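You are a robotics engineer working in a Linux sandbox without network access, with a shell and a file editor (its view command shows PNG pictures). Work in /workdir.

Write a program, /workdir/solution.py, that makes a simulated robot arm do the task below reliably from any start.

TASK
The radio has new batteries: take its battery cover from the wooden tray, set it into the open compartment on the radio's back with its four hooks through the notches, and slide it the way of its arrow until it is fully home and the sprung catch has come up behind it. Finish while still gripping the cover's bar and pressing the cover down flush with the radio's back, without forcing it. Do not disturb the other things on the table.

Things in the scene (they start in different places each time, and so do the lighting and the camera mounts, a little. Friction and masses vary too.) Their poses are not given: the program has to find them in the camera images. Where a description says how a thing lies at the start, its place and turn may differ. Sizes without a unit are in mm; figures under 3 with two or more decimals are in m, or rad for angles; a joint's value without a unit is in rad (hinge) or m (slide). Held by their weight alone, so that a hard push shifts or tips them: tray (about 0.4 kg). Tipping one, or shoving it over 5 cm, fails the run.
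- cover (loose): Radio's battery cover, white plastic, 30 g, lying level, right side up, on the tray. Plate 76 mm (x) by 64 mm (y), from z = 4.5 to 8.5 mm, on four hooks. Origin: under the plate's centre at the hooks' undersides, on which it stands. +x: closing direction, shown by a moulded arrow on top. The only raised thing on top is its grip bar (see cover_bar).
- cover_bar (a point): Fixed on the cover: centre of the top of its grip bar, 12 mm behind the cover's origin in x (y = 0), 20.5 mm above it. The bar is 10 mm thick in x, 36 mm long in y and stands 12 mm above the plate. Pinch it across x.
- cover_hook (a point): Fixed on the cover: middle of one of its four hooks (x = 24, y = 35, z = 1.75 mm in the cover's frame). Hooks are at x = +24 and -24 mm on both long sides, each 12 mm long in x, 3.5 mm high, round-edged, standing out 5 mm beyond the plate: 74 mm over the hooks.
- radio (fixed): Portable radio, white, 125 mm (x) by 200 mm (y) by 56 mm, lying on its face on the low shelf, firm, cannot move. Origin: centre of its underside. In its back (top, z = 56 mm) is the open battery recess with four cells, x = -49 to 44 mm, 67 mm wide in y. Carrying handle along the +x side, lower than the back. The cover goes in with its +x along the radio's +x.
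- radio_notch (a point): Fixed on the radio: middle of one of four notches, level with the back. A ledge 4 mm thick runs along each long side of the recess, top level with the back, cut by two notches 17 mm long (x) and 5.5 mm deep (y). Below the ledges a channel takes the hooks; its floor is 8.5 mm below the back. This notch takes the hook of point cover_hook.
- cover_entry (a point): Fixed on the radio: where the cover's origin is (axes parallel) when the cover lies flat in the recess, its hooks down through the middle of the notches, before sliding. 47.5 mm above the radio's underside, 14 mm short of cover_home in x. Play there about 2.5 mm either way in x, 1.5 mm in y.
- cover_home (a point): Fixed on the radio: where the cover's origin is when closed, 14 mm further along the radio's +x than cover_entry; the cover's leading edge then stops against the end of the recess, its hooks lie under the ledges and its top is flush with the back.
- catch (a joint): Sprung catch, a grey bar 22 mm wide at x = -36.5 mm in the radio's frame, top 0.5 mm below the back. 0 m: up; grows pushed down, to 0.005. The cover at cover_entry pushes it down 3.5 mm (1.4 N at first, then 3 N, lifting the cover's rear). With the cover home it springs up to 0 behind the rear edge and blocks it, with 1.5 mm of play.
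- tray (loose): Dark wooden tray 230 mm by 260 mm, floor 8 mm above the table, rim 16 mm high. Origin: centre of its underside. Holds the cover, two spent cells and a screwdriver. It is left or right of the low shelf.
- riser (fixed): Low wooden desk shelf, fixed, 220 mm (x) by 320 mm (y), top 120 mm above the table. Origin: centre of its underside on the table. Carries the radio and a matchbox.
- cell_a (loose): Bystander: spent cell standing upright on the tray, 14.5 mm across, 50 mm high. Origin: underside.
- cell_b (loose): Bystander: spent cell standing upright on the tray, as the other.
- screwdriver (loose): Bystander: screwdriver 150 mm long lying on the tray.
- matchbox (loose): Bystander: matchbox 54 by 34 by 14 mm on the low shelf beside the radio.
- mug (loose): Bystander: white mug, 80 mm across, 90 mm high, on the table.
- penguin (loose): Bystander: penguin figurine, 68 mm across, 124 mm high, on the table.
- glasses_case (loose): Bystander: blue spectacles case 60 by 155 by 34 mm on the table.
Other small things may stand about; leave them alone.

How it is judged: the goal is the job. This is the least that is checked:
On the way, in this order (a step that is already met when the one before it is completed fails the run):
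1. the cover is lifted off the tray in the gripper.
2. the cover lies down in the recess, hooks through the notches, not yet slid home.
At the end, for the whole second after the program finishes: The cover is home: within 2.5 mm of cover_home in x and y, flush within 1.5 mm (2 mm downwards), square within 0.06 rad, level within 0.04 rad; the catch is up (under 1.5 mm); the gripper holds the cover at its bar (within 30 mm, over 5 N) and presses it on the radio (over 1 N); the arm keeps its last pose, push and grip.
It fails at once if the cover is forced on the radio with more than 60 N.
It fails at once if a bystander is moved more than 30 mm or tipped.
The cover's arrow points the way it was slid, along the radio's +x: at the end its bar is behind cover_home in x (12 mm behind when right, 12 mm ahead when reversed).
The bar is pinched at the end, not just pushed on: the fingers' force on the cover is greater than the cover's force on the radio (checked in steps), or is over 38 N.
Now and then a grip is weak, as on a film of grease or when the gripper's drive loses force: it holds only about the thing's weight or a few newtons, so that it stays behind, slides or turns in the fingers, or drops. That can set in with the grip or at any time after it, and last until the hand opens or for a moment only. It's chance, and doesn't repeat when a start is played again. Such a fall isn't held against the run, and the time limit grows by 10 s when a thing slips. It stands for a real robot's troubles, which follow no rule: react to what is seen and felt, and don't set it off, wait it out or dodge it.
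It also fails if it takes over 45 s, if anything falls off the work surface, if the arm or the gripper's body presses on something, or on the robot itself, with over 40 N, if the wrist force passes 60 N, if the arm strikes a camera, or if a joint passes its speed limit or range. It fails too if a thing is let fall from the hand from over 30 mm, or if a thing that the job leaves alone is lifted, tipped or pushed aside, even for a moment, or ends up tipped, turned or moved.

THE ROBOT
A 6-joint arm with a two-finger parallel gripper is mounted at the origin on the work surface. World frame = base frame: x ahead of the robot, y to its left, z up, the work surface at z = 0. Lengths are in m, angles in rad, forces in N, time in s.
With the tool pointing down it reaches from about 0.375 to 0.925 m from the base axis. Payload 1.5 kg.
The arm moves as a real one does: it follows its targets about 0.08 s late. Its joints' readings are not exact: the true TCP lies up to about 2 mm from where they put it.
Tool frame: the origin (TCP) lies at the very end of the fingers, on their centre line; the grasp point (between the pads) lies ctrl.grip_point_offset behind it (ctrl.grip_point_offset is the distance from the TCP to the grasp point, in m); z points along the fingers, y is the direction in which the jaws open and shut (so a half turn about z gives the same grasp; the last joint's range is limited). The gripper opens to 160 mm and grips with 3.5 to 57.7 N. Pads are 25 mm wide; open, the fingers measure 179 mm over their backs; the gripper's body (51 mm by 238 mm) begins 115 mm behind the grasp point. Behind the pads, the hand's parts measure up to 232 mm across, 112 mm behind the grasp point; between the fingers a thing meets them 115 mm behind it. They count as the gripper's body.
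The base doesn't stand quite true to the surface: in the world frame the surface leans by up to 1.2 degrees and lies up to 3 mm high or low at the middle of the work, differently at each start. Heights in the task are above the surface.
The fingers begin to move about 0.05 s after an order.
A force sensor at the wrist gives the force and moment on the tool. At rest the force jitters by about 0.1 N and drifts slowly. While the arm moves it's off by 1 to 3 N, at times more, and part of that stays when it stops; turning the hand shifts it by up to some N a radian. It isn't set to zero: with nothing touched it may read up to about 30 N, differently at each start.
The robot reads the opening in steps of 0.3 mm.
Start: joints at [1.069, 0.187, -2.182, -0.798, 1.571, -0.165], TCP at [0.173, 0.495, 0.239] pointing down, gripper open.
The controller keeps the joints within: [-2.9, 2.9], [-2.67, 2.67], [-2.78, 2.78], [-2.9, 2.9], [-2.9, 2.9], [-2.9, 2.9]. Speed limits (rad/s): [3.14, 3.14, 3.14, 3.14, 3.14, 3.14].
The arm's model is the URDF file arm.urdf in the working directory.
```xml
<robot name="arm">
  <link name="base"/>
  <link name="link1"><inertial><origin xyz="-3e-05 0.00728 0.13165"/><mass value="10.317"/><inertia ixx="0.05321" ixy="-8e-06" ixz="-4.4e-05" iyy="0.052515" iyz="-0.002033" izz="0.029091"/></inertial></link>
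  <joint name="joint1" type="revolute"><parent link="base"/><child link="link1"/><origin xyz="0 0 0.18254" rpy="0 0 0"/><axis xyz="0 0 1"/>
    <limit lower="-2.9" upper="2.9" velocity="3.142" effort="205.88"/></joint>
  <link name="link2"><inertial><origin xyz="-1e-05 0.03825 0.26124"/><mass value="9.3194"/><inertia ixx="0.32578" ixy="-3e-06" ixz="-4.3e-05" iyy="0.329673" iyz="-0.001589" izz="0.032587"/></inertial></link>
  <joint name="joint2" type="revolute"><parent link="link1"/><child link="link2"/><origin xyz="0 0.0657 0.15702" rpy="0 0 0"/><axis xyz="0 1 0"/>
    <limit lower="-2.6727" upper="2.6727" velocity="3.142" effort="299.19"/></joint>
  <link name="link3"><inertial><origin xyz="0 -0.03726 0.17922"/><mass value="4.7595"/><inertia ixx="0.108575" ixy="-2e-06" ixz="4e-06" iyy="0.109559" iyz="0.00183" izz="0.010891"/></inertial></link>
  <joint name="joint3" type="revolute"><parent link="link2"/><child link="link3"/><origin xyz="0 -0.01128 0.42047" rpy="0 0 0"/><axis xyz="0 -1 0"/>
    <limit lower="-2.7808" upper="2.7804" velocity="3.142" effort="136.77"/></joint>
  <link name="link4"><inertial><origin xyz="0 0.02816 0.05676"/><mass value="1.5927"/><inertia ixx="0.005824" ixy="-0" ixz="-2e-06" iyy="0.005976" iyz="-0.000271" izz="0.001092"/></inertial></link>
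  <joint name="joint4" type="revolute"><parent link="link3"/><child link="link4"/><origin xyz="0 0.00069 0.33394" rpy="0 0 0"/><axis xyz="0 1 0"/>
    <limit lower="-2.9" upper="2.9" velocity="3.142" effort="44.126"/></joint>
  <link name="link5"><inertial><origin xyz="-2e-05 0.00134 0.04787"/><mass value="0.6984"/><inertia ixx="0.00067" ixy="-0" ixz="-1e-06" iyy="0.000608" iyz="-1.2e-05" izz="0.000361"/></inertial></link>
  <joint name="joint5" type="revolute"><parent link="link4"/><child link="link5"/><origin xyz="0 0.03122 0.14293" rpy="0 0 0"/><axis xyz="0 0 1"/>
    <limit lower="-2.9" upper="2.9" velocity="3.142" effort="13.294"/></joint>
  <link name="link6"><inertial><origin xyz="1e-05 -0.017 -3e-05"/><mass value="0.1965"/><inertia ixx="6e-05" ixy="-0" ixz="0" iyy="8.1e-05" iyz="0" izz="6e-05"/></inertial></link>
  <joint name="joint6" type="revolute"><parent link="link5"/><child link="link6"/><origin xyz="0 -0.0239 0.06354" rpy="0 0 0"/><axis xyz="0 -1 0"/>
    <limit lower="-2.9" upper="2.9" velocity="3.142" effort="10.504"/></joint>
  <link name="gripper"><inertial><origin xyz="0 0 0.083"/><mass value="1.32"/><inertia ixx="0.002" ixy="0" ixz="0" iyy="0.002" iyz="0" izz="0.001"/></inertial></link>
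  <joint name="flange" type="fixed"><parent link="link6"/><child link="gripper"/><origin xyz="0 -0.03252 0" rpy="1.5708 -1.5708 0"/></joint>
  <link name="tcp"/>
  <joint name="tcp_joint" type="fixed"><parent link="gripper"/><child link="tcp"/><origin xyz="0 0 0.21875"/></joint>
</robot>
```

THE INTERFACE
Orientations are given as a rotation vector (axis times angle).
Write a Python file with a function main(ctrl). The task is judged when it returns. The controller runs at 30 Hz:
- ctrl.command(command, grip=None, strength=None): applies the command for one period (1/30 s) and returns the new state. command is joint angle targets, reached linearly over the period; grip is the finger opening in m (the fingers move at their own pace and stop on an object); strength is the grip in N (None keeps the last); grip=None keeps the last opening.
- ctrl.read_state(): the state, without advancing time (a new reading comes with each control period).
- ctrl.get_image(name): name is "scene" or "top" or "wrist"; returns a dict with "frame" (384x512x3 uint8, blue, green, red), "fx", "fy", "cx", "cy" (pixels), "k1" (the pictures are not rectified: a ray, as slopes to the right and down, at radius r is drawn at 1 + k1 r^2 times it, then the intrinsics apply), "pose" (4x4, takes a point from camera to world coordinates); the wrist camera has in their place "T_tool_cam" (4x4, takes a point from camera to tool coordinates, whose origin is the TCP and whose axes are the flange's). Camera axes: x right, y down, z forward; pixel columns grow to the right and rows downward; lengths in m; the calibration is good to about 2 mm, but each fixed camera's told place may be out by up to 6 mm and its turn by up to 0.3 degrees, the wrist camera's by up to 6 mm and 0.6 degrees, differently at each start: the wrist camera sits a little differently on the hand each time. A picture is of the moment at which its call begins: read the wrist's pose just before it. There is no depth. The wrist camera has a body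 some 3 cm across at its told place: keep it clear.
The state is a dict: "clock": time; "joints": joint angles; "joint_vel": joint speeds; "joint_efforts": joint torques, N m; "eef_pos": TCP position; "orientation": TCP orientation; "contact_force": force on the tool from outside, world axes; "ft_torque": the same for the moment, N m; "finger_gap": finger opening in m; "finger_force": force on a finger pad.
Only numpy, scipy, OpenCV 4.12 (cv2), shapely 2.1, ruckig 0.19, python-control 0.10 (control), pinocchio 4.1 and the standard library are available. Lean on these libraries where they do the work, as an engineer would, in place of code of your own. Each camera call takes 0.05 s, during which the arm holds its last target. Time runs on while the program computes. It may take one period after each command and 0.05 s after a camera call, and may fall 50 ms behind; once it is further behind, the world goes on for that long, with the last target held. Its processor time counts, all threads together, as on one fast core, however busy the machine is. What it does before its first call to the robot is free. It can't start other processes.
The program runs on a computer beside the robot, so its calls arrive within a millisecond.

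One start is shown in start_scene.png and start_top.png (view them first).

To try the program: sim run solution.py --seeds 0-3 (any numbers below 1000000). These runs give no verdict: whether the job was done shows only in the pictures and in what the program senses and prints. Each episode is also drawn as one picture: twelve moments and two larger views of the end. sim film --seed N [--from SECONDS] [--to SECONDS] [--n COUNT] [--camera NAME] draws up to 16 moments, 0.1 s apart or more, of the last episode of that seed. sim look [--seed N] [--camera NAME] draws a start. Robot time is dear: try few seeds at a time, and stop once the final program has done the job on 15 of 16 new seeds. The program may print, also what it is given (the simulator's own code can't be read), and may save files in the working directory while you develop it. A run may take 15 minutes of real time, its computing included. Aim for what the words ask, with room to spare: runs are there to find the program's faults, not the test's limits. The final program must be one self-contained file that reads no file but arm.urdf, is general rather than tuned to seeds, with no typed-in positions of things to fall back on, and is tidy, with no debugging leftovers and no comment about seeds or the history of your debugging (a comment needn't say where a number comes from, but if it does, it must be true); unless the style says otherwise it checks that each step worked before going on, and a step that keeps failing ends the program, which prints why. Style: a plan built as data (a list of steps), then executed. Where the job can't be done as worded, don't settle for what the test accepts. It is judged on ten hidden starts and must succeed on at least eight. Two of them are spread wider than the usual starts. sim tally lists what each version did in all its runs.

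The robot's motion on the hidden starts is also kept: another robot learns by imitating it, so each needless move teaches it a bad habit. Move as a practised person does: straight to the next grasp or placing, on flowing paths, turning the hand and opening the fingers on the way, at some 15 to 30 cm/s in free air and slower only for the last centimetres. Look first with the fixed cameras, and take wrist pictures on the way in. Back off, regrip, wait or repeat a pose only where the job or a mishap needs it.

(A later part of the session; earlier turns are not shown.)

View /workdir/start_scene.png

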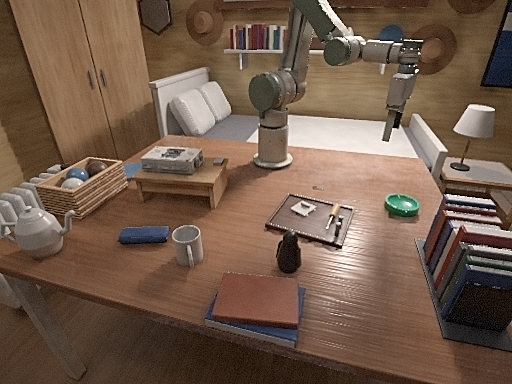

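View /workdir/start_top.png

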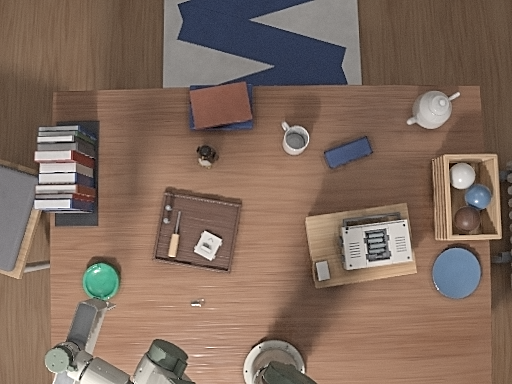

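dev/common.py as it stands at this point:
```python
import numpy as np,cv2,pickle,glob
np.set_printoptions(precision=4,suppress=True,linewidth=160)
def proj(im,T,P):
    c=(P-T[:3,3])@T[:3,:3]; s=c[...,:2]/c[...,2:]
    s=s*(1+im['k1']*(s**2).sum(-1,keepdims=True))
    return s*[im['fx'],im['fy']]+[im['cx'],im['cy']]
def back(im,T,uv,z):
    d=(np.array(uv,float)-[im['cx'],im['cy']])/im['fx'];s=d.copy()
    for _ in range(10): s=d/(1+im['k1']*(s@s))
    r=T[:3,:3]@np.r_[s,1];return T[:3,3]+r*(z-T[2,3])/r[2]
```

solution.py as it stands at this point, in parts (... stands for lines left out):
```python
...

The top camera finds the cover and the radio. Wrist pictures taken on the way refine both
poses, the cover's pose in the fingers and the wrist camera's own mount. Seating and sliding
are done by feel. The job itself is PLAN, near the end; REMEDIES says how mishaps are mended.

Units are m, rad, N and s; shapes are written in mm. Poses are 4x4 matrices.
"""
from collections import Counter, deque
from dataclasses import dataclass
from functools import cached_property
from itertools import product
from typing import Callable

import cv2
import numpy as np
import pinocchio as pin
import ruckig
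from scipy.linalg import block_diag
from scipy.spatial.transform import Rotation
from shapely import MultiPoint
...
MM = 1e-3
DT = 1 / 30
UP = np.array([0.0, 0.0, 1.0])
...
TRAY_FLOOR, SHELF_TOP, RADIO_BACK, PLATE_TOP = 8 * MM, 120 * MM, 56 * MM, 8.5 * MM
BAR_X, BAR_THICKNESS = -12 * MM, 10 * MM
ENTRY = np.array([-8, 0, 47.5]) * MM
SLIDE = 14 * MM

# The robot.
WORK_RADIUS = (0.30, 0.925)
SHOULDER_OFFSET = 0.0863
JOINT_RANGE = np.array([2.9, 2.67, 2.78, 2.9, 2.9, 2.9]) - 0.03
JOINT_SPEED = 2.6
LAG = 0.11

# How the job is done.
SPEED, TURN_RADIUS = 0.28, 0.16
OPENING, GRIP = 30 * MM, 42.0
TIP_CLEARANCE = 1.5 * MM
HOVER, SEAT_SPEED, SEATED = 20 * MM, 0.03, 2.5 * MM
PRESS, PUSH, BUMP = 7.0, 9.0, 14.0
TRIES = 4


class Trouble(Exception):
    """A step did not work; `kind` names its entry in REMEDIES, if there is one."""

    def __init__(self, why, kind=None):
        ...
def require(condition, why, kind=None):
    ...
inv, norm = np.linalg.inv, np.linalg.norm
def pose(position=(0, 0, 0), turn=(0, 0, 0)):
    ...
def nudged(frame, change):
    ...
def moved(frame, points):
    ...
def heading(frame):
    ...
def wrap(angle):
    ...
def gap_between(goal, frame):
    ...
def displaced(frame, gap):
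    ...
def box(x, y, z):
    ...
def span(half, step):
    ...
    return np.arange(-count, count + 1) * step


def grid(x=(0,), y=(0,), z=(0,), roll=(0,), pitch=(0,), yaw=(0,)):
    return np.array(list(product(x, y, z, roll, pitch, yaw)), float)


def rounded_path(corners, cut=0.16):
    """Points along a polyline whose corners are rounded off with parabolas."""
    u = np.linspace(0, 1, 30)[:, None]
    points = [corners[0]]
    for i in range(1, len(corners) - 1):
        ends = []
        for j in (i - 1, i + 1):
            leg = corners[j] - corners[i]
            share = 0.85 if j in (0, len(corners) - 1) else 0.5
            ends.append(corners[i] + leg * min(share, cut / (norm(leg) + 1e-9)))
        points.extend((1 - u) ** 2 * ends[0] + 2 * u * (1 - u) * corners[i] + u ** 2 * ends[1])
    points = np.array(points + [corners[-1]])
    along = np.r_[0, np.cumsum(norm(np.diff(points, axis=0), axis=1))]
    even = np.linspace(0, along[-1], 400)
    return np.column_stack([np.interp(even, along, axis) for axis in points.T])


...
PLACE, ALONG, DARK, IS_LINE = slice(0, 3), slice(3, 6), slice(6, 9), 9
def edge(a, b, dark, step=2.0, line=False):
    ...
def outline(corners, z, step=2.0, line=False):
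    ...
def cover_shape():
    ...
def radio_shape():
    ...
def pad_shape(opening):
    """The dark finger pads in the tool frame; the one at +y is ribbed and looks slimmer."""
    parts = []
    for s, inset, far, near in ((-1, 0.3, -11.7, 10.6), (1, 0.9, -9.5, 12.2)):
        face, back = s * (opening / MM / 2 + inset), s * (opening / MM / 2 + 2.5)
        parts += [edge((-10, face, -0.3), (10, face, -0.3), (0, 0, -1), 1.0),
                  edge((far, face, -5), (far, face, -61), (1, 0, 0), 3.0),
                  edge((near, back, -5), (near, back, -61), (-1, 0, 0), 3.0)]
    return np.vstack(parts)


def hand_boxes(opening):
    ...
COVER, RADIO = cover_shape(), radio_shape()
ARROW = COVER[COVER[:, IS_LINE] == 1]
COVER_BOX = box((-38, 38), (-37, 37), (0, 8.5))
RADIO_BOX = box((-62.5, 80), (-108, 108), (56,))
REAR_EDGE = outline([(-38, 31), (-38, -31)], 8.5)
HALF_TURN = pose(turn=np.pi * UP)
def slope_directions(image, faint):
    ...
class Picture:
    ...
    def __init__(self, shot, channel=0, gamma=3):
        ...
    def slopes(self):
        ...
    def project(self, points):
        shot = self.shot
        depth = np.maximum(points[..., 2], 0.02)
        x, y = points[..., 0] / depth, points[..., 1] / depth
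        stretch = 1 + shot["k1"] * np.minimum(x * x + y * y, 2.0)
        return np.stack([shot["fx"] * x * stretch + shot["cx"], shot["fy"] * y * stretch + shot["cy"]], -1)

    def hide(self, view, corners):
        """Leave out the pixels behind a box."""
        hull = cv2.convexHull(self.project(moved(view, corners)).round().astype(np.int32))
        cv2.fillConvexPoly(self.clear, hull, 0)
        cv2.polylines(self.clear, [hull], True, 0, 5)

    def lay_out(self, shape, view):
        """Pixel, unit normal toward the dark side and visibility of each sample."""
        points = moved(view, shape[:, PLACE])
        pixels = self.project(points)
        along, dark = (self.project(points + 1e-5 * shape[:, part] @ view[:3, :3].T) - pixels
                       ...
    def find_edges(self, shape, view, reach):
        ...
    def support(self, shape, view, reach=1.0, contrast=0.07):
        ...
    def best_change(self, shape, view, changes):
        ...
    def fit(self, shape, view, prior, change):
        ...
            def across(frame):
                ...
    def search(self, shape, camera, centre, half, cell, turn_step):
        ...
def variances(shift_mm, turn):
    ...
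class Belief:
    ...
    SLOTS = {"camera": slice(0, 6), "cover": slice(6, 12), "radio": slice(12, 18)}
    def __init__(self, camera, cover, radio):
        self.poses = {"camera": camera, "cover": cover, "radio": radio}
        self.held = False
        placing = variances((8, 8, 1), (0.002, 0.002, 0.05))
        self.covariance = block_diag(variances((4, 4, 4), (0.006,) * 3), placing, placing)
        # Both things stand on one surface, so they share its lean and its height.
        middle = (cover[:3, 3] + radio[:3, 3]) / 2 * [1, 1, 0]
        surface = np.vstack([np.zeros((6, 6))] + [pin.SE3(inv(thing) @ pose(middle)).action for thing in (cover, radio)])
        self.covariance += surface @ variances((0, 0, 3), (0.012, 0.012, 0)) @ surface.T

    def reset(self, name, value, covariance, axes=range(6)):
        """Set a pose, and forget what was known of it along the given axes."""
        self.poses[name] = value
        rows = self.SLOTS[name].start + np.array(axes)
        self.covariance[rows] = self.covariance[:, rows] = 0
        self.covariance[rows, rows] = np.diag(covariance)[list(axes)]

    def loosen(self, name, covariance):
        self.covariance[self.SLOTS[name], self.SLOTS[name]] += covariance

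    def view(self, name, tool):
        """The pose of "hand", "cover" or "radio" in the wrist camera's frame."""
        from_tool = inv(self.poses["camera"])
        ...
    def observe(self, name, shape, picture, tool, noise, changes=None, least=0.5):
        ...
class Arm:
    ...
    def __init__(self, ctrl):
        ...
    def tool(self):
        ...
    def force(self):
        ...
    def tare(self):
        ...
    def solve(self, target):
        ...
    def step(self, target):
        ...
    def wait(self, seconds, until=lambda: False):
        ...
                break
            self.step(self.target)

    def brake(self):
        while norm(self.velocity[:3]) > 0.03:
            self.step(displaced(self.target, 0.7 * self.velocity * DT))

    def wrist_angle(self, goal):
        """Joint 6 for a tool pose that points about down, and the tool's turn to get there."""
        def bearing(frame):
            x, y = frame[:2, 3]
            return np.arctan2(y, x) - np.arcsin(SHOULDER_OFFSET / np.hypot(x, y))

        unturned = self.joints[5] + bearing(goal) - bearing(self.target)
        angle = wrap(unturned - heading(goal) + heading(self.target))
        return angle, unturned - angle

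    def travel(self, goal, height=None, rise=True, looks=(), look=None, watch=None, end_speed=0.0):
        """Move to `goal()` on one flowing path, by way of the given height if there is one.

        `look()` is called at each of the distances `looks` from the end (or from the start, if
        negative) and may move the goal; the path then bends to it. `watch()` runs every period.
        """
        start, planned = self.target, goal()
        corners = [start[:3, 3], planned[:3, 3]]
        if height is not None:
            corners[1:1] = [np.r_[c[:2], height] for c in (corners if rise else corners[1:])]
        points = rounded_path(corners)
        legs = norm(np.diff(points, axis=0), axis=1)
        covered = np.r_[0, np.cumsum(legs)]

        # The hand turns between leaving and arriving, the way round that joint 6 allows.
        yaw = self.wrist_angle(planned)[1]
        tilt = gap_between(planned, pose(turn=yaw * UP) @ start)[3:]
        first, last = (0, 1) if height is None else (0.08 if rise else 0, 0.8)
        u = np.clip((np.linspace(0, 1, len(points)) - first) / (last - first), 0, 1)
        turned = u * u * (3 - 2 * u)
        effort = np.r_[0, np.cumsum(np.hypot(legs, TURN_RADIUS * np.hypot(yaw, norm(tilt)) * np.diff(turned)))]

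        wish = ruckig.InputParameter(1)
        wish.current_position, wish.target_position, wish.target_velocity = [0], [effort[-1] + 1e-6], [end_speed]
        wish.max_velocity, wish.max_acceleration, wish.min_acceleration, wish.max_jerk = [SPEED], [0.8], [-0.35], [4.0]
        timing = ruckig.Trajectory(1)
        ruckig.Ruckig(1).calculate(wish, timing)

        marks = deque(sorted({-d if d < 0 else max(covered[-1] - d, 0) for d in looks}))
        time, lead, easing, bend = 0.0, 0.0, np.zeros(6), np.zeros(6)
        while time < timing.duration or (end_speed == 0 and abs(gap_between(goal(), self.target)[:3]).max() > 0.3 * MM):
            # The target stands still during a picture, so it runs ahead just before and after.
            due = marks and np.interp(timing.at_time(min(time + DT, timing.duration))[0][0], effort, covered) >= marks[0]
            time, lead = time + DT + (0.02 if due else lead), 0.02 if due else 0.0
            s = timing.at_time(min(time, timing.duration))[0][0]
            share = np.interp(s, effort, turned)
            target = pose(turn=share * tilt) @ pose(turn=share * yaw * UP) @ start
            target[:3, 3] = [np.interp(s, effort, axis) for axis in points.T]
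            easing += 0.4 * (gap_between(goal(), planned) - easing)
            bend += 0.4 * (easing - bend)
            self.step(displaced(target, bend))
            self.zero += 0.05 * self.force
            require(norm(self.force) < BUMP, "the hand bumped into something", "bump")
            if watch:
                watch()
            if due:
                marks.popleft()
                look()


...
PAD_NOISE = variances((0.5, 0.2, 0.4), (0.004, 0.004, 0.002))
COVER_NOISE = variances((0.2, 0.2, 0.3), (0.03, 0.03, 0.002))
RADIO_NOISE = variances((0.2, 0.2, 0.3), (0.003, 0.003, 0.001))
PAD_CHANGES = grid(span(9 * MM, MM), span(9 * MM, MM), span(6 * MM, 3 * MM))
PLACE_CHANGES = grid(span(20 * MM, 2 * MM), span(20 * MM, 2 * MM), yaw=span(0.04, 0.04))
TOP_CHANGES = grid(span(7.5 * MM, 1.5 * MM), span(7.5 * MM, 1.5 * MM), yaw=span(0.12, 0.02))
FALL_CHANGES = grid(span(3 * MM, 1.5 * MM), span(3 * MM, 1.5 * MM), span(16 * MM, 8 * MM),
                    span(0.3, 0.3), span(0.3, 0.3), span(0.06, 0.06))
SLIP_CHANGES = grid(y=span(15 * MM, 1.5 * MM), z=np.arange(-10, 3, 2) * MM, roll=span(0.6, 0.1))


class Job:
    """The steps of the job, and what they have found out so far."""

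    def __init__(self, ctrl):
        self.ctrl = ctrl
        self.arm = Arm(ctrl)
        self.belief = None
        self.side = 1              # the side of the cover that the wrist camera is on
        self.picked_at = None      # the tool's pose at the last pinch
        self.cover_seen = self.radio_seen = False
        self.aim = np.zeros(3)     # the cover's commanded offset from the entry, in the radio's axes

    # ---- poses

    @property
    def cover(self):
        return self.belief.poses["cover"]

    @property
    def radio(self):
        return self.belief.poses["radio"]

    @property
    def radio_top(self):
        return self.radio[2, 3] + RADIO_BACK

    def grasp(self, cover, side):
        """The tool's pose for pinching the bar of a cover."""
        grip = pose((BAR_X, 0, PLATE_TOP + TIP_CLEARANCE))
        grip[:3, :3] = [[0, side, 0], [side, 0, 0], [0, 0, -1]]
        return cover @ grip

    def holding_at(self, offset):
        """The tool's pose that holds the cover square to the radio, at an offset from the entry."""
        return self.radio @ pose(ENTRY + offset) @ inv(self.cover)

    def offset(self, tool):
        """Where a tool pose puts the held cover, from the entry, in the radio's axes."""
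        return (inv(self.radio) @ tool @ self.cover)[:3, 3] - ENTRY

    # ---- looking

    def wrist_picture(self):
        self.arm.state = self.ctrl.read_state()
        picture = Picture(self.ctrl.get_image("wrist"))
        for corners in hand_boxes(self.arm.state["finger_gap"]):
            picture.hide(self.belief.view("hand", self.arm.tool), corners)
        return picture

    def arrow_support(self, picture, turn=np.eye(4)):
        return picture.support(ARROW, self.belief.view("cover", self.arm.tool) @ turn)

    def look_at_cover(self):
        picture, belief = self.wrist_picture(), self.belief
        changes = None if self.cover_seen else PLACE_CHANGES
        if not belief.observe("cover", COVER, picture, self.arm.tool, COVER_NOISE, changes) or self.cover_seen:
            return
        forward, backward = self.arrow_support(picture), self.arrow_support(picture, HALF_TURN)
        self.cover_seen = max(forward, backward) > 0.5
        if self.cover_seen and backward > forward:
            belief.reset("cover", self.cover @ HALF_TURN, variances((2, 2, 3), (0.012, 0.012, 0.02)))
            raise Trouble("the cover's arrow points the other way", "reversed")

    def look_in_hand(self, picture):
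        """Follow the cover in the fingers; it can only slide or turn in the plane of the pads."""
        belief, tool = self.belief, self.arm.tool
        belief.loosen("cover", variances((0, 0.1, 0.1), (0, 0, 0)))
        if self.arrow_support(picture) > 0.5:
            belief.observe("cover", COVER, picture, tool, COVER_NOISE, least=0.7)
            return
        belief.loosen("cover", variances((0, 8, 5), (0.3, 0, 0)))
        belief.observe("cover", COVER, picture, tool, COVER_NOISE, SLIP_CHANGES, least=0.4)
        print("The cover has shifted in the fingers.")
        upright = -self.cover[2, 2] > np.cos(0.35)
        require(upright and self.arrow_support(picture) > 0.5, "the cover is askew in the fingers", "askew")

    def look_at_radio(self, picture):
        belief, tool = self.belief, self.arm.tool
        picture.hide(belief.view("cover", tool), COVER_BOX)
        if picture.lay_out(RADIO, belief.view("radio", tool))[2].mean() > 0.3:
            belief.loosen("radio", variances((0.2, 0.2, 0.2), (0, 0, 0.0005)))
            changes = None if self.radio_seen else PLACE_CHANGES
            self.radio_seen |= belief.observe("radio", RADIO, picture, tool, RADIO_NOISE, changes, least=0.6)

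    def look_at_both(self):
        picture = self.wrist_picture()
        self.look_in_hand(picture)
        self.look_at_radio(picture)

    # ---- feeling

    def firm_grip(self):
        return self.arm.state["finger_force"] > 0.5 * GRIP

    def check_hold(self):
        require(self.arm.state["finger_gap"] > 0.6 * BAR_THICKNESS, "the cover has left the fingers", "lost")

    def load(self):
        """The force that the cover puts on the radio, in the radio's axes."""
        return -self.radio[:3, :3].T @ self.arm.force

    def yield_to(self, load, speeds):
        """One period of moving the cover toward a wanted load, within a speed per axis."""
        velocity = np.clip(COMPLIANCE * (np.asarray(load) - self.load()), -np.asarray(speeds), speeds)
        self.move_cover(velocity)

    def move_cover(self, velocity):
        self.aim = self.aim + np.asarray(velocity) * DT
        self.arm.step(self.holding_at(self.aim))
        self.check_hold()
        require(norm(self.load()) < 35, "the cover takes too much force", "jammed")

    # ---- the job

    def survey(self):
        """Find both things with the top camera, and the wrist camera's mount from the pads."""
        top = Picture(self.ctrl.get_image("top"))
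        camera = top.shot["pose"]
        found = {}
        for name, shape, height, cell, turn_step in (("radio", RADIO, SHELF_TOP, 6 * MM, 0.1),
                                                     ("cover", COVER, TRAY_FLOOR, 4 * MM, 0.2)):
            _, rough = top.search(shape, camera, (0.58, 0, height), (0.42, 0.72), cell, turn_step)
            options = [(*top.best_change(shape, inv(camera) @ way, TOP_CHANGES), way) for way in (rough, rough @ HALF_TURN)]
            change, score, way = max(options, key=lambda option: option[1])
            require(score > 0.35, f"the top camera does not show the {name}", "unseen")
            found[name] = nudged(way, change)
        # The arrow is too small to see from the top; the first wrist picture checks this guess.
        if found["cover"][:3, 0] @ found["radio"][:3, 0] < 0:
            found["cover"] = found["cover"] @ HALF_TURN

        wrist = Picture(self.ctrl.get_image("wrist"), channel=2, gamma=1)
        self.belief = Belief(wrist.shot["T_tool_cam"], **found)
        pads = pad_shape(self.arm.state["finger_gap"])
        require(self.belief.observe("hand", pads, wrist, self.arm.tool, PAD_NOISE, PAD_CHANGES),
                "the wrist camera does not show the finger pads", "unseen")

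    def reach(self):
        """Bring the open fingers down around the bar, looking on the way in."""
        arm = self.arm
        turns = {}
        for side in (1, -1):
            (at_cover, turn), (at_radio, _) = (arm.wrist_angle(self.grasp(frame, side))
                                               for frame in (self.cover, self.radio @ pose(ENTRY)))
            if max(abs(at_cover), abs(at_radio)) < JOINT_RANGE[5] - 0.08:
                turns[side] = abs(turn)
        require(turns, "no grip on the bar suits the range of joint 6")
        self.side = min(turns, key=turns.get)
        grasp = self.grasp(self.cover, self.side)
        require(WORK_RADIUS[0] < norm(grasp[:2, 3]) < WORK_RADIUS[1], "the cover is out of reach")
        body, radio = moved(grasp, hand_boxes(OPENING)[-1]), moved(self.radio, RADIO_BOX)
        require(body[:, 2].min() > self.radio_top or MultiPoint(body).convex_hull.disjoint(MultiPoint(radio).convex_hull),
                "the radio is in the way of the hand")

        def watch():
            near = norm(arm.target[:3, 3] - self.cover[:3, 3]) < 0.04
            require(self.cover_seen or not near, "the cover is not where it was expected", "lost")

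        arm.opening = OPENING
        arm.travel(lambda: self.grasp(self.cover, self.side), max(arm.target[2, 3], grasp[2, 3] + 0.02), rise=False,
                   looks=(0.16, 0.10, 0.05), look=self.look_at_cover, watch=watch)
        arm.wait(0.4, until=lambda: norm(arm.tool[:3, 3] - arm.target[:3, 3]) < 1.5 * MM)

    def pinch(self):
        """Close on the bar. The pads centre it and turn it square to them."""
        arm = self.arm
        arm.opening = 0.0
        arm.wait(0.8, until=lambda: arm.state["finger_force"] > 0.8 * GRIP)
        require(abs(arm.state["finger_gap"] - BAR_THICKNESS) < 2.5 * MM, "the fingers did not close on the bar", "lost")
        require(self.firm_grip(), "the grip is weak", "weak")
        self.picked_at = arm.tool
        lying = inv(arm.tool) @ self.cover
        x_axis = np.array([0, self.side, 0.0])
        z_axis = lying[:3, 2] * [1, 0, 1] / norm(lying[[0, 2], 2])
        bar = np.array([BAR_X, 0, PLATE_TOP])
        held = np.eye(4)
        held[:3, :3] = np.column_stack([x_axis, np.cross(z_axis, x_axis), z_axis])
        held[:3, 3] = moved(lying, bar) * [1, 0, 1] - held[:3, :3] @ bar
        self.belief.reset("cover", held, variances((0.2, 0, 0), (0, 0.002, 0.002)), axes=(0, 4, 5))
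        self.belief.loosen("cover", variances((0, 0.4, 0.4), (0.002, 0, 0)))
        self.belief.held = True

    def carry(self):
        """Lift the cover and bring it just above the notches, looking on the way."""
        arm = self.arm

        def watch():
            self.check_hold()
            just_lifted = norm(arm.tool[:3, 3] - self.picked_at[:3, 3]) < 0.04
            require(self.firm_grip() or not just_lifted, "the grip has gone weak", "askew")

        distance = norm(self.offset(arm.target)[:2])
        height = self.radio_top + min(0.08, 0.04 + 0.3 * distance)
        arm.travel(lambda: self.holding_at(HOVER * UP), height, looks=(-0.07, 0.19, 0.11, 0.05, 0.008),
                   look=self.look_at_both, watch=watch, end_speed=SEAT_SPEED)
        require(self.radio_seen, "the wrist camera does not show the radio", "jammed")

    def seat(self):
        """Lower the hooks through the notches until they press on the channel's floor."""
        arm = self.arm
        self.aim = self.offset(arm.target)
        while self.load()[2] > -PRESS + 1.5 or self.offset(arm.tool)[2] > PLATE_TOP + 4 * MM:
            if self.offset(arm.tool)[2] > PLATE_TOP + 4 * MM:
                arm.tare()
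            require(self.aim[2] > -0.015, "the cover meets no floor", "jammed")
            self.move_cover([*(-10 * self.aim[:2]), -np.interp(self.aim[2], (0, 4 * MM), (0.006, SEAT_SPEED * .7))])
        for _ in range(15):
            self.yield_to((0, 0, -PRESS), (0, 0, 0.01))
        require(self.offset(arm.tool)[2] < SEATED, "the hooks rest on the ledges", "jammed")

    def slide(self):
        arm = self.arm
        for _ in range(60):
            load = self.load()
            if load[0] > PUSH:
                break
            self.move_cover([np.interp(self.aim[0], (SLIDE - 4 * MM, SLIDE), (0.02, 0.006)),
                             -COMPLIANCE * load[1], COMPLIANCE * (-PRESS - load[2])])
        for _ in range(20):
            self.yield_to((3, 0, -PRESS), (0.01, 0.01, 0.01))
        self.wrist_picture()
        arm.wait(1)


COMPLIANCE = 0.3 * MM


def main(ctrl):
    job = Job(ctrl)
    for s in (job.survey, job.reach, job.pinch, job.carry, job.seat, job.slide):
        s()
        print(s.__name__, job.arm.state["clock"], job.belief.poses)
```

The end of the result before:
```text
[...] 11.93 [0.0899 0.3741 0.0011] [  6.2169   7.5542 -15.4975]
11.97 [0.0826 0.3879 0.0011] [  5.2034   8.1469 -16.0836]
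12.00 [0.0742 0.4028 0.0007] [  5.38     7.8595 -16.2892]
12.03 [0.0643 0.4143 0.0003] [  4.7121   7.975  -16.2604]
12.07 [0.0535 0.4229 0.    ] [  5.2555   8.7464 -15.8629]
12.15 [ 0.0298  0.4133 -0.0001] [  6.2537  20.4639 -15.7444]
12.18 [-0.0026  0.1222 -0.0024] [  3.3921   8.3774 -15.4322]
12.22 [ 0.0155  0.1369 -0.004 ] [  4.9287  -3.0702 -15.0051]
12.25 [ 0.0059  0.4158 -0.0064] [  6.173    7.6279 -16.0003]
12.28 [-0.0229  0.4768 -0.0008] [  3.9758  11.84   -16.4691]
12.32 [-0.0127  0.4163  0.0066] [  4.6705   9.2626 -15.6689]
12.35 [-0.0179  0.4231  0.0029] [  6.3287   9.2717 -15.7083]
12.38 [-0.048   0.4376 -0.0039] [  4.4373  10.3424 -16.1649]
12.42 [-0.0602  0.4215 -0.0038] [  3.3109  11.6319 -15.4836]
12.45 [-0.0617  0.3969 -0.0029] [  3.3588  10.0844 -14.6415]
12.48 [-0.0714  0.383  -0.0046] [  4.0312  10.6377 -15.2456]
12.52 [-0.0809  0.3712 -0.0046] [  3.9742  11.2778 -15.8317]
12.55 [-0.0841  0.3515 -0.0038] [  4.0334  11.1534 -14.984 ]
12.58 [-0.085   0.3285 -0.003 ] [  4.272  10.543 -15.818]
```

```bash
cd /workdir; python3 - <<'E'
s=open('solution.py').read()
def rep(a,b):
    global s
    assert s.count(a)==1,a
    s=s.replace(a,b)
rep('''TIP_CLEARANCE = 1.5 * MM
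HOVER, SEAT_SPEED, SEATED = 20 * MM, 0.03, 2.5 * MM
PRESS, PUSH, BUMP = 7.0, 9.0, 14.0
''','''TOUCH_FROM, TOUCH_SPEED = 4 * MM, 0.018
HOVER, SEAT_SPEED, SEATED = 18 * MM, 0.035, 2.5 * MM
PRESS, PUSH, HOLD, BUMP, TOO_HARD = 7.0, 8.0, 3.0, 16.0, 35.0
COMPLIANCE = 0.7 * MM      # speed of giving way, per newton
''')
rep("LAG = 0.11\n","STIFFNESS = 5.5 / MM\n")
rep("def rounded_path(corners, cut=0.16):","def rounded_path(corners, cut):")
rep("face, -0.3), (10, face, -0.3)","face, -2.5), (10, face, -2.5)")
rep("(far, face, -5), (far, face, -61)","(far, face, -7), (far, face, -63)")
rep("(near, back, -5), (near, back, -61)","(near, back, -7), (near, back, -63)")
rep("variances((8, 8, 1), (0.002, 0.002, 0.05))","variances((3, 3, 1), (0.002, 0.002, 0.05))")
rep("# Both things stand on one surface, so they share its lean and its height.","# The two things share the top camera's error, and the lean and height of the surface.")
rep("variances((0, 0, 3), (0.012, 0.012, 0))","variances((7, 7, 3), (0.012, 0.012, 0))")
rep("height=None, rise=True, looks","height=None, rise=True, cut=0.16, looks")
rep("rounded_path(corners)\n","rounded_path(corners, cut)\n")
rep("[0.8], [-0.35], [4.0]","[0.8], [-0.3], [4.0]")
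rep('''            require(norm(self.force) < BUMP, "the hand bumped into something", "bump")
''','''            against = -self.force @ self.velocity[:3] / (norm(self.velocity[:3]) + 1e-3)
            require(against < BUMP, "the hand bumped into something", "bump")
''')
rep('''    def wrist_angle(self, goal):''','''    def lift(self, height):
        goal = pose(height * UP) @ self.target
        self.travel(lambda: goal)

    def touch_down(self, direction, distance):
        """Creep along a direction until the fingers touch something, and stay there lightly."""
        self.tare()
        start = self.tool[:3, 3]
        while (self.tool[:3, 3] - start) @ direction < distance:
            self.step(pose(direction * TOUCH_SPEED * DT) @ self.target)
            if -self.force @ direction > 3.0:
                ahead = (self.target[:3, 3] - self.tool[:3, 3]) @ direction
                self.step(pose(-direction * (ahead - 0.3 * MM)) @ self.target)
                return True
        return False

    def wrist_angle(self, goal):''')
s=s[:s.index('class Job:')]+'''class Job:
    """The steps of the job, and what they have found out so far. A step that fails raises Trouble."""

    def __init__(self, ctrl):
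        self.ctrl = ctrl
        self.arm = Arm(ctrl)
        self.belief = None
        self.side = 1              # the side of the cover that the wrist camera is on
        self.picked_at = None      # the tool's pose at the last pinch
        self.cover_seen = self.radio_seen = False
        self.aim = np.zeros(3)     # the cover's commanded offset from the entry, in the radio's axes

    # ---- poses

    @property
    def cover(self):
        return self.belief.poses["cover"]

    @property
    def radio(self):
        return self.belief.poses["radio"]

    @property
    def radio_top(self):
        return self.radio[2, 3] + RADIO_BACK

    def grasp(self, cover, side):
        """The tool's pose with the fingers on either side of a cover's bar, just above its plate."""
        grip = pose((BAR_X, 0, PLATE_TOP + TOUCH_FROM))
        grip[:3, :3] = [[0, side, 0], [side, 0, 0], [0, 0, -1]]
        return cover @ grip

    def holding_at(self, offset):
        """The tool's pose that holds the cover square to the radio, at an offset from the entry."""
        return self.radio @ pose(ENTRY + offset) @ inv(self.cover)

    def offset(self, tool=None):
        """Where the held cover is, from the entry, in the radio's axes."""
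        return (inv(self.radio) @ (self.arm.tool if tool is None else tool) @ self.cover)[:3, 3] - ENTRY

    def corner_cut(self, place):
        """How widely a path down to `place`, or up from it, may curve and stay clear of the shelf."""
        return np.clip(norm(place[:2, 3] - self.radio[:2, 3]) - 0.19, 0.03, 0.16)

    def from_pick(self):
        return norm(self.arm.tool[:3, 3] - self.picked_at[:3, 3])

    # ---- looking

    def wrist_picture(self):
        self.arm.state = self.ctrl.read_state()
        picture = Picture(self.ctrl.get_image("wrist"))
        for corners in hand_boxes(self.arm.state["finger_gap"]):
            picture.hide(self.belief.view("hand", self.arm.tool), corners)
        return picture

    def arrow_support(self, picture, turn=np.eye(4)):
        return picture.support(ARROW, self.belief.view("cover", self.arm.tool) @ turn)

    def read_arrow(self, picture):
        """Confirm the cover by its arrow. If that points backward, turn the belief round and say so."""
        forward, backward = self.arrow_support(picture), self.arrow_support(picture, HALF_TURN)
        self.cover_seen = max(forward, backward) > 0.5
        if self.cover_seen and backward > forward:
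            self.belief.turn_round("cover")
        return self.cover_seen and backward > forward

    def look_at_cover(self):
        picture = self.wrist_picture()
        changes = None if self.cover_seen else PLACE_CHANGES
        if self.belief.observe("cover", COVER, picture, self.arm.tool, COVER_NOISE, changes) and not self.cover_seen:
            require(not self.read_arrow(picture), "the cover's arrow points the other way", "reversed")

    def look_in_hand(self, picture):
        """Follow the cover in the fingers; it can only slide or turn in the plane of the pads."""
        belief, tool = self.belief, self.arm.tool
        if self.arrow_support(picture) > 0.5:
            if not self.radio_seen:    # against the white radio the outline is not to be trusted
                belief.observe("cover", COVER, picture, tool, COVER_NOISE, least=0.92)
            return
        require(self.from_pick() > 0.1, "the cover is slipping in the fingers", "slipping")
        belief.loosen("cover", variances((0, 8, 5), (0.3, 0, 0)))
        belief.observe("cover", COVER, picture, tool, COVER_NOISE, SLIP_CHANGES, least=0.4)
        upright = -self.cover[2, 2] > np.cos(0.35)
        require(upright and self.arrow_support(picture) > 0.5, "the cover is askew in the fingers", "slipping")
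        print("The cover has shifted in the fingers; allowing for it.")

    def look_at_radio(self, picture):
        belief, tool = self.belief, self.arm.tool
        picture.hide(belief.view("cover", tool), COVER_BOX)
        if picture.lay_out(RADIO, belief.view("radio", tool))[2].mean() > 0.22:
            belief.loosen("radio", variances((0.2, 0.2, 0.2), (0, 0, 0.0005)))
            changes = None if self.radio_seen else PLACE_CHANGES
            self.radio_seen |= belief.observe("radio", RADIO, picture, tool, RADIO_NOISE, changes, least=0.65)

    def look_at_both(self):
        picture = self.wrist_picture()
        self.look_at_radio(picture.fresh())
        self.look_in_hand(picture)

    def spot_fallen_cover(self):
        """Search a wrist picture for the cover on the tray, the table, the shelf and the radio."""
        picture, belief, tool = self.wrist_picture(), self.belief, self.arm.tool
        camera = tool @ belief.poses["camera"]
        shelf = self.radio[2, 3]
        guesses = []
        for height in (shelf - SHELF_TOP + TRAY_FLOOR / 2, shelf, self.radio_top - 0.002):
            if height < tool[2, 3]:
                half = 0.75 * (camera[2, 3] - height)
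                guesses.append(picture.search(COVER, camera, (*tool[:2, 3], height), (half, half), 2.5 * MM, 0.13))
        for _, guess in sorted(guesses, key=lambda guess: -guess[0]):
            belief.reset("cover", guess, variances((5, 5, 10), (0.2, 0.2, 0.1)))
            if belief.observe("cover", COVER, picture, tool, COVER_NOISE, FALL_CHANGES, least=0.4):
                self.read_arrow(picture)
                if self.cover_seen:
                    return True
        return False

    # ---- feeling

    def firm_grip(self):
        return self.arm.state["finger_force"] > 0.5 * GRIP

    def check_hold(self):
        require(self.arm.state["finger_gap"] > 0.6 * BAR_THICKNESS, "the cover has left the fingers", "lost")

    def close_fingers(self):
        arm = self.arm
        arm.opening = 0.0
        arm.wait(0.7, until=lambda: self.firm_grip() and arm.state["finger_gap"] < 1.2 * BAR_THICKNESS)
        require(abs(arm.state["finger_gap"] - BAR_THICKNESS) < 2.5 * MM, "the fingers did not close on the bar", "lost")

    def load(self):
        """The force that the cover puts on the radio, in the radio's axes."""
        return -self.radio[:3, :3].T @ self.arm.force

    def move_cover(self, velocity):
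        """One period of moving the cover in the radio's axes, while easing it square to them."""
        self.aim = self.aim + np.asarray(velocity) * DT
        gap = gap_between(self.holding_at(self.aim), self.arm.target)
        self.arm.step(displaced(self.arm.target, gap / max(1, norm(gap[:3]) / (3 * MM), norm(gap[3:]) / 0.01)))
        self.check_hold()
        require(norm(self.load()) < TOO_HARD, "the cover takes too much force", "stuck")

    def glide(self, speed):
        """One period of moving the cover along the recess, pressed down and kept off its sides."""
        load = self.load()
        self.move_cover([speed, -3.0 * self.offset()[1] - COMPLIANCE * load[1], COMPLIANCE * (-PRESS - load[2])])

    # ---- the job

    def survey(self):
        """Find both things with the top camera, and the wrist camera's mount from the pads."""
        top = Picture(self.ctrl.get_image("top"))
        camera = top.shot["pose"]
        found = {}
        for name, shape, height, cell, turn_step in (("radio", RADIO, SHELF_TOP, 6 * MM, 0.1),
                                                     ("cover", COVER, TRAY_FLOOR, 4 * MM, 0.2)):
            _, rough = top.search(shape, camera, (0.58, 0, height), (0.42, 0.72), cell, turn_step)
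            options = [(*top.best_change(shape, inv(camera) @ way, TOP_CHANGES), way) for way in (rough, rough @ HALF_TURN)]
            change, score, way = max(options, key=lambda option: option[1])
            require(score > 0.5, f"the top camera does not show the {name}", "unseen")
            found[name] = nudged(way, change)
        # The arrow is too small to see from the top; the first wrist picture checks this guess.
        if found["cover"][:3, 0] @ found["radio"][:3, 0] < 0:
            found["cover"] = found["cover"] @ HALF_TURN

        wrist = Picture(self.ctrl.get_image("wrist"), channel=2, gamma=1)
        self.belief = Belief(wrist.shot["T_tool_cam"], **found)
        pads = pad_shape(self.arm.state["finger_gap"])
        require(self.belief.observe("hand", pads, wrist, self.arm.tool, PAD_NOISE, PAD_CHANGES, least=0.4),
                "the wrist camera does not show the finger pads", "unseen")

    def reach(self):
        """Bring the open fingers down around the bar, looking on the way in, until they touch the plate."""
        arm = self.arm
        turns = {}
        for side in (1, -1):
            (at_cover, turn), (at_radio, _) = (arm.wrist_angle(self.grasp(frame, side))
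                                               for frame in (self.cover, self.radio @ pose(ENTRY)))
            if max(abs(at_cover), abs(at_radio)) < JOINT_RANGE[5] - 0.08:
                turns[side] = abs(turn)
        require(turns, "no grip on the bar suits the range of joint 6")
        self.side = min(turns, key=turns.get)
        grasp = self.grasp(self.cover, self.side)
        require(WORK_RADIUS[0] < norm(grasp[:2, 3]) < WORK_RADIUS[1], "the cover is out of reach")
        body, radio = moved(grasp, hand_boxes(OPENING)[-1]), moved(self.radio, RADIO_BOX)
        require(body[:, 2].min() > self.radio_top or MultiPoint(body).convex_hull.disjoint(MultiPoint(radio).convex_hull),
                "the radio is in the way of the hand")

        def watch():
            near = norm(arm.target[:3, 3] - self.cover[:3, 3]) < 0.04
            require(self.cover_seen or not near, "the cover is not where it was expected", "lost")

        arm.opening = OPENING
        clear = grasp[2, 3] + 0.015
        arm.travel(lambda: self.grasp(self.cover, self.side), max(arm.target[2, 3], clear), rise=arm.target[2, 3] < clear,
                   cut=self.corner_cut(grasp), looks=(0.12, 0.05), look=self.look_at_cover, watch=watch,
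                   end_speed=TOUCH_SPEED)
        arm.touch_down(-self.cover[:3, 2], TOUCH_FROM + 10 * MM)
        above_plate = (inv(self.cover) @ arm.tool)[2, 3] - PLATE_TOP
        require(abs(above_plate) < 6 * MM, "the fingers did not come down on the plate", "lost")

    def pinch(self):
        """Close on the bar. The pads centre it and turn it square to them."""
        arm = self.arm
        self.close_fingers()
        require(self.firm_grip(), "the grip is weak", "weak pinch")
        self.picked_at = arm.tool
        lying = inv(arm.tool) @ self.cover
        x_axis = np.array([0, self.side, 0.0])
        z_axis = lying[:3, 2] * [1, 0, 1] / norm(lying[[0, 2], 2])
        bar = np.array([BAR_X, 0, PLATE_TOP])
        held = np.eye(4)
        held[:3, :3] = np.column_stack([x_axis, np.cross(z_axis, x_axis), z_axis])
        held[:3, 3] = moved(lying, bar) * [1, 0, 1] - held[:3, :3] @ bar
        self.belief.reset("cover", held, variances((0.2, 0, 0), (0, 0.002, 0.002)), axes=(0, 4, 5))
        self.belief.loosen("cover", variances((0, 0.4, 0.4), (0.002, 0, 0)))
        self.belief.held = True

    def carry(self):
        """Lift the cover and bring it just above the notches, looking on the way."""
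        arm = self.arm

        def watch():
            self.check_hold()
            require(self.firm_grip() or self.from_pick() > 0.05, "the grip has gone weak", "slipping")

        start = self.offset()
        if norm(start[:2]) < 4 * MM and start[2] < 5 * MM:    # it has fallen into the recess
            self.look_at_radio(self.wrist_picture())
        else:
            height = self.radio_top + min(0.08, 0.045 + 0.3 * norm(start[:2]))
            arm.travel(lambda: self.holding_at(HOVER * UP), height, cut=self.corner_cut(arm.target),
                       looks=(-0.025, 0.04, 0.006), look=self.look_at_both, watch=watch, end_speed=SEAT_SPEED)

    def seat(self):
        """Lower the hooks through the notches until they press on the channel's floor."""
        arm = self.arm
        require(self.radio_seen, "the wrist camera has not shown the radio", "stuck")
        self.aim = self.offset(arm.target)
        while True:
            offset = self.offset()
            above = offset[2] > PLATE_TOP + 4 * MM
            if above and self.load()[2] > -PRESS:
                arm.zero += 0.3 * arm.force
            if self.load()[2] < -4.5:
                break
            require(self.aim[2] > -0.015, "the cover meets no floor", "stuck")
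            speed = np.interp(self.aim[2], (0, 6 * MM), (0.014, SEAT_SPEED))
            if above and norm(offset[:2]) > 1.2 * MM:
                speed = min(speed, 2.0 * max(self.aim[2] - PLATE_TOP - 3 * MM, 0) + 0.002)
            self.move_cover([*np.clip(-10 * self.aim[:2], -0.05, 0.05), -speed])
        self.aim[2] = self.offset()[2] - PRESS / STIFFNESS
        self.glide(0)
        require(self.offset()[2] < SEATED, "the hooks did not go down through the notches", "stuck")

    def slide(self):
        """Slide the cover along its arrow until it stops against the end of the recess."""
        for _ in range(round(3 / DT)):
            require(self.firm_grip(), "the grip has gone weak", "weak grip")
            self.glide(np.interp(self.aim[0], (SLIDE - 2 * MM, SLIDE + MM), (0.025, 0.012)))
            short, push = SLIDE - self.offset()[0], self.load()[0]
            if short < 1.5 * MM and push > PUSH and self.aim[0] > SLIDE + 2 * MM:
                return
            require(push < 2.5 * PUSH, f"the cover stopped {short / MM:.0f} mm short of home", "stuck")
            require(short > -5 * MM, "the cover found no stop", "stuck")
        raise Trouble("the cover does not get home", "stuck")

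    def press(self):
        """Settle to a light press, and see that the cover is flush and has left the catch free."""
        for _ in range(round(0.6 / DT)):
            require(self.firm_grip(), "the grip has gone weak", "weak grip")
            self.glide(COMPLIANCE * (HOLD - self.load()[0]))
        picture = self.wrist_picture()
        home = self.belief.view("radio", self.arm.tool) @ pose(ENTRY + (SLIDE, 0, 0))
        require(picture.support(REAR_EDGE, home, reach=1.5, contrast=0.15) > 0.6, "the cover is not seen at home", "stuck")
        require(self.offset()[2] < SEATED, "the cover is not flush", "stuck")
        require(self.load()[2] < -PRESS / 2, "the cover is not pressed down", "not pressed")
        require(self.firm_grip(), "the grip has gone weak", "weak grip")

    # ---- mending mishaps

    def open_fingers(self):
        arm = self.arm
        arm.opening = OPENING
        arm.wait(0.5, until=lambda: arm.state["finger_gap"] > 0.85 * OPENING)

    def regrip(self):
        """Take a fresh grip on the cover where it lies in the recess."""
        self.open_fingers()
        self.close_fingers()

    def back_away(self):
        """Rise a little from whatever the hand has met."""
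        self.arm.lift(0.03)

    def back_out(self):
        """Take the cover back through the notches, hold it above them, and look again."""
        require(self.offset()[0] < SLIDE - 3 * MM or self.offset()[2] > SEATED, "the catch may have locked the cover in")
        self.aim = self.offset(self.arm.target)
        while self.offset()[2] < SEATED and self.aim[0] > 0:
            self.glide(-0.025)
        self.arm.wait(0.15)
        self.arm.travel(lambda: self.holding_at(0.035 * UP), watch=self.check_hold)
        self.arm.wait(0.15)
        self.belief.loosen("radio", variances((2, 2, 2), (0, 0, 0.01)))
        self.radio_seen = False
        self.look_at_both()

    def put_back(self):
        """Set the cover down where it was picked up."""
        arm = self.arm
        above = pose(0.008 * UP) @ self.picked_at
        far = norm(above[:2, 3] - arm.target[:2, 3]) > 0.02
        if arm.target[2, 3] > above[2, 3]:
            arm.travel(lambda: above, max(arm.target[2, 3], self.radio_top + 0.05) if far else None,
                       cut=self.corner_cut(above), watch=self.check_hold, end_speed=TOUCH_SPEED)
        arm.touch_down(-UP, arm.tool[2, 3] - self.picked_at[2, 3])

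    def find_cover(self):
        """Open the hand and look for the cover below it, from higher up if need be."""
        arm = self.arm
        self.belief.held = self.cover_seen = False
        self.open_fingers()
        arm.wait(0.2)
        for rise in (0.0, 0.06, 0.1):
            if rise:
                arm.lift(min(rise, max(self.radio_top + 0.2 - arm.target[2, 3], 0.001)))
            if self.spot_fallen_cover():
                break
        require(self.cover_seen, "the cover is nowhere to be seen right side up")
        lean = np.cross(self.cover[:3, 2], self.radio[:3, 2])
        require(norm(lean) < 0.5, "the cover lies too steeply to be gripped")
        if norm(lean) < 0.08:    # it lies flat, and the surface's lean is known better than its own
            level = displaced(self.cover, np.r_[0, 0, 0, lean])
            self.belief.reset("cover", level, variances((2, 2, 3), (0.005, 0.005, 0.01)))


# ---------------------------------------------------------------- the plan

PLAN = [Job.survey, Job.reach, Job.pinch, Job.carry, Job.seat, Job.slide, Job.press]

# Kind of trouble: the steps that mend it, and where the plan goes on (None: at the step that failed).
REMEDIES = {
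    "unseen": ([], None),
    "reversed": ([], Job.reach),
    "bump": ([Job.back_away], None),
    "weak pinch": ([Job.open_fingers], Job.pinch),
    "slipping": ([Job.put_back, Job.find_cover], Job.reach),
    "lost": ([Job.find_cover], Job.reach),
    "stuck": ([Job.back_out], Job.seat),
    "weak grip": ([Job.regrip], None),
    "not pressed": ([], Job.press),
}


def main(ctrl):
    job = Job(ctrl)
    steps, failures = deque(PLAN), Counter()
    while steps:
        step = steps[0]
        try:
            step(job)
            steps.popleft()
        except Trouble as trouble:
            print(f"{job.arm.state['clock']:.1f} s, {step.__name__}: {trouble}.")
            job.arm.brake()
            failures[step] += 1
            if trouble.kind is None or failures[step] >= TRIES:
                print(f"Giving up at '{step.__name__}': {trouble}.")
                return
            mending, resume = REMEDIES[trouble.kind]
            steps = deque([*mending, *(steps if resume is None else PLAN[PLAN.index(resume):])])
    print(f"{job.arm.state['clock']:.1f} s: the cover is home, pinched and pressed down with {-job.load()[2]:.1f} N.")
'''
rep("from dataclasses import dataclass\n","")
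rep("from typing import Callable\n","")
rep("from collections import Counter, deque\n","from collections import Counter, deque\nfrom copy import copy\n")
rep('''    def hide(self, view, corners):
        """Leave out the pixels behind a box."""
        hull = cv2.convexHull(self.project(moved(view, corners)).round().astype(np.int32))
        cv2.fillConvexPoly(self.clear, hull, 0)
        cv2.polylines(self.clear, [hull], True, 0, 5)
''','''    def without(self, view, corners):
        """The same picture, with the pixels behind a box left out."""
        hull = cv2.convexHull(self.project(moved(view, corners)).round().astype(np.int32))
        picture = copy(self)
        picture.clear = cv2.polylines(cv2.fillConvexPoly(self.clear.copy(), hull, 0), [hull], True, 0, 5)
        return picture
''')
rep('picture.hide(self.belief.view("hand"','picture = picture.without(self.belief.view("hand"')
rep('picture.hide(belief.view("cover"','picture = picture.without(belief.view("cover"')
rep('picture.fresh()','picture')
rep('''    def loosen(self''','''    def turn_round(self, name):
        self.poses[name] = self.poses[name] @ HALF_TURN
        signs = np.ones(18)
        signs[self.SLOTS[name]] = (-1, -1, 1, -1, -1, 1)
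        self.covariance *= np.outer(signs, signs)

    def loosen(self''')
open('solution.py','w').write(s)
E
cat > dev/summ.py <<'E'
import sys;sys.path[:0]=['dev','.']
from common import *
import solution as S
np.set_printoptions(precision=1,floatmode='fixed',sign=' ')
for k in sys.argv[1:]:
    log=pickle.load(open(f'data/run_{k}.pkl','rb'));C=[e for e in log if e[0]=='cmd' and e[3]];print('run',k,'cam',C[-1][3]['poses']['camera'][:3,3]*1e3,'lean',C[-1][3]['poses']['radio'][:2,2]*1e3,'q6',min(e[1][5] for e in C).round(2),max(e[1][5] for e in C).round(2))
    pk=0;ent=None
    for e,f in zip(C,C[1:]+[None]):
        _,q,s,n=e;T=S.pose(s['eef_pos'],s['orientation']);P=n['poses'];pk=max(pk,np.linalg.norm(s['contact_force']-n['zero']))
        X=S.inv(P['radio'])@T@P['cover'] if n['held'] else S.inv(P['cover'])@T
        o=(X[:3,3]-(S.ENTRY if n['held'] else [S.BAR_X,0,S.PLATE_TOP]))*1e3
        if n['step']=='seat' and ent is None and o[2]<8.5: ent=o;print('       notch level',o)
        if f is None or f[3]['step']!=n['step']:
            R=P['radio'][:3,:3];print('  %5.2f %-10s'%(s['clock'],n['step']),o,'load',-R.T@(s['contact_force']-n['zero']),'peak %.1f gap %.1f ff %.1f'%(pk,s['finger_gap']*1e3,s['finger_force']));pk=0
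E
sim run dev/rec.py --seeds 2-4 && python3 dev/summ.py 1 2 3
```

```text
seed 2: ran (13.35 s, 0.13 s of it while the program computed)
  peaks (forces smoothed over 0.04 s; joint_speed as a share of its limit): {'wrist_N': 28.23, 'joint_speed': 0.28}
  printed:
    10.9 s: the cover is home, pinched and pressed down with 10.6 N.
    data/run_3.pkl
seed 3: ran (11.52 s, 0.13 s of it while the program computed)
  peaks (forces smoothed over 0.04 s; joint_speed as a share of its limit): {'wrist_N': 20.69, 'joint_speed': 0.45}
  printed:
    9.1 s: the cover is home, pinched and pressed down with 6.2 N.
    data/run_2.pkl
seed 4: ran (12.62 s, 0.13 s of it while the program computed)
  peaks (forces smoothed over 0.04 s; joint_speed as a share of its limit): {'wrist_N': 20.81, 'joint_speed': 0.27}
  printed:
    10.2 s: the cover is home, pinched and pressed down with 5.6 N.
    data/run_1.pkl
seed 2 drawn, picture: /workdir/pics/film_7_2.png
seed 3 drawn, picture: /workdir/pics/film_7_3.png
seed 4 drawn, picture: /workdir/pics/film_7_4.png
3 run
run 1 cam [  65.7    7.9 -203.7] lean [ 8.7  4.3] q6 -2.04 -0.17
   4.90 reach      [ 0.8 -0.4 -0.7] load [ 0.9 -0.5 -4.6] peak 7.5 gap 30.0 ff 2.0
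   5.10 pinch      [ 1.1 -0.4 -0.7] load [-0.4 -0.2 -2.8] peak 8.3 gap 9.9 ff 42.3
   8.02 carry      [-0.7 -1.0 18.3] load [ 0.8  0.5  0.4] peak 6.5 gap 9.5 ff 42.1
       notch level [ 1.0  0.2  8.2]
   8.88 seat       [ 1.2  0.4 -0.2] load [ 1.4  0.9 -5.9] peak 6.2 gap 9.9 ff 42.4
   9.62 slide      [14.3  0.4 -0.5] load [ 12.0   3.6 -16.0] peak 20.4 gap 9.5 ff 42.4
  10.22 press      [14.2  0.1 -0.4] load [ 3.5 -2.4 -5.6] peak 21.5 gap 9.5 ff 42.6
  11.27            [14.2  0.1 -0.4] load [ 3.5 -2.4 -5.7] peak 7.2 gap 9.5 ff 42.6
run 2 cam [  66.4    6.9 -197.4] lean [-6.5 -4.7] q6 -2.44 -0.17
   3.23 reach      [ 0.9  0.9 -1.8] load [  3.3   1.7 -11.7] peak 12.2 gap 30.0 ff 5.4
   3.43 pinch      [ 0.2  1.1 -1.6] load [ 0.9  0.1 -4.3] peak 16.4 gap 9.5 ff 44.3
   6.98 carry      [-2.1  3.2 17.3] load [ 0.4 -0.6  0.3] peak 8.1 gap 9.5 ff 43.6
       notch level [-0.1  0.2  8.2]
   7.78 seat       [ 0.8 -0.9 -0.2] load [ 1.3 -1.4 -6.1] peak 6.4 gap 9.5 ff 43.4
   8.52 slide      [14.0 -0.3 -0.4] load [ 10.4  -5.8 -17.7] peak 21.4 gap 9.5 ff 46.3
   9.12 press      [14.0  0.3 -0.1] load [ 5.6  1.9 -6.2] peak 21.6 gap 9.5 ff 44.2
  10.17            [14.0  0.3 -0.2] load [ 6.0  1.6 -7.1] peak 9.6 gap 9.5 ff 44.3
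run 3 cam [  71.7    7.3 -200.8] lean [ -2.7 -12.8] q6 -2.03 -0.17
   5.13 reach      [ 1.2 -0.7 -1.7] load [ 2.0 -1.0 -8.6] peak 8.8 gap 30.0 ff 4.1
   5.33 pinch      [ 1.1 -0.6 -1.6] load [-0.0  0.1 -3.0] peak 12.3 gap 9.9 ff 42.1
   8.85 carry      [-1.6 -0.9 20.5] load [ 0.9  0.3 -0.2] peak 6.9 gap 9.9 ff 42.1
       notch level [-0.1 -0.0  7.3]
   9.62 seat       [ 1.2  0.6 -0.0] load [ 2.5  1.7 -9.0] peak 9.5 gap 9.9 ff 42.5
  10.35 slide      [14.4  0.4 -0.2] load [ 14.8   4.8 -22.4] peak 27.3 gap 9.5 ff 43.8
  10.95 press      [14.3 -1.1 -0.1] load [  7.3   2.0 -10.6] peak 30.3 gap 9.5 ff 43.2
  12.00            [14.3 -1.1 -0.1] load [ 5.6  1.1 -7.8] peak 9.7 gap 9.5 ff 43.0
```

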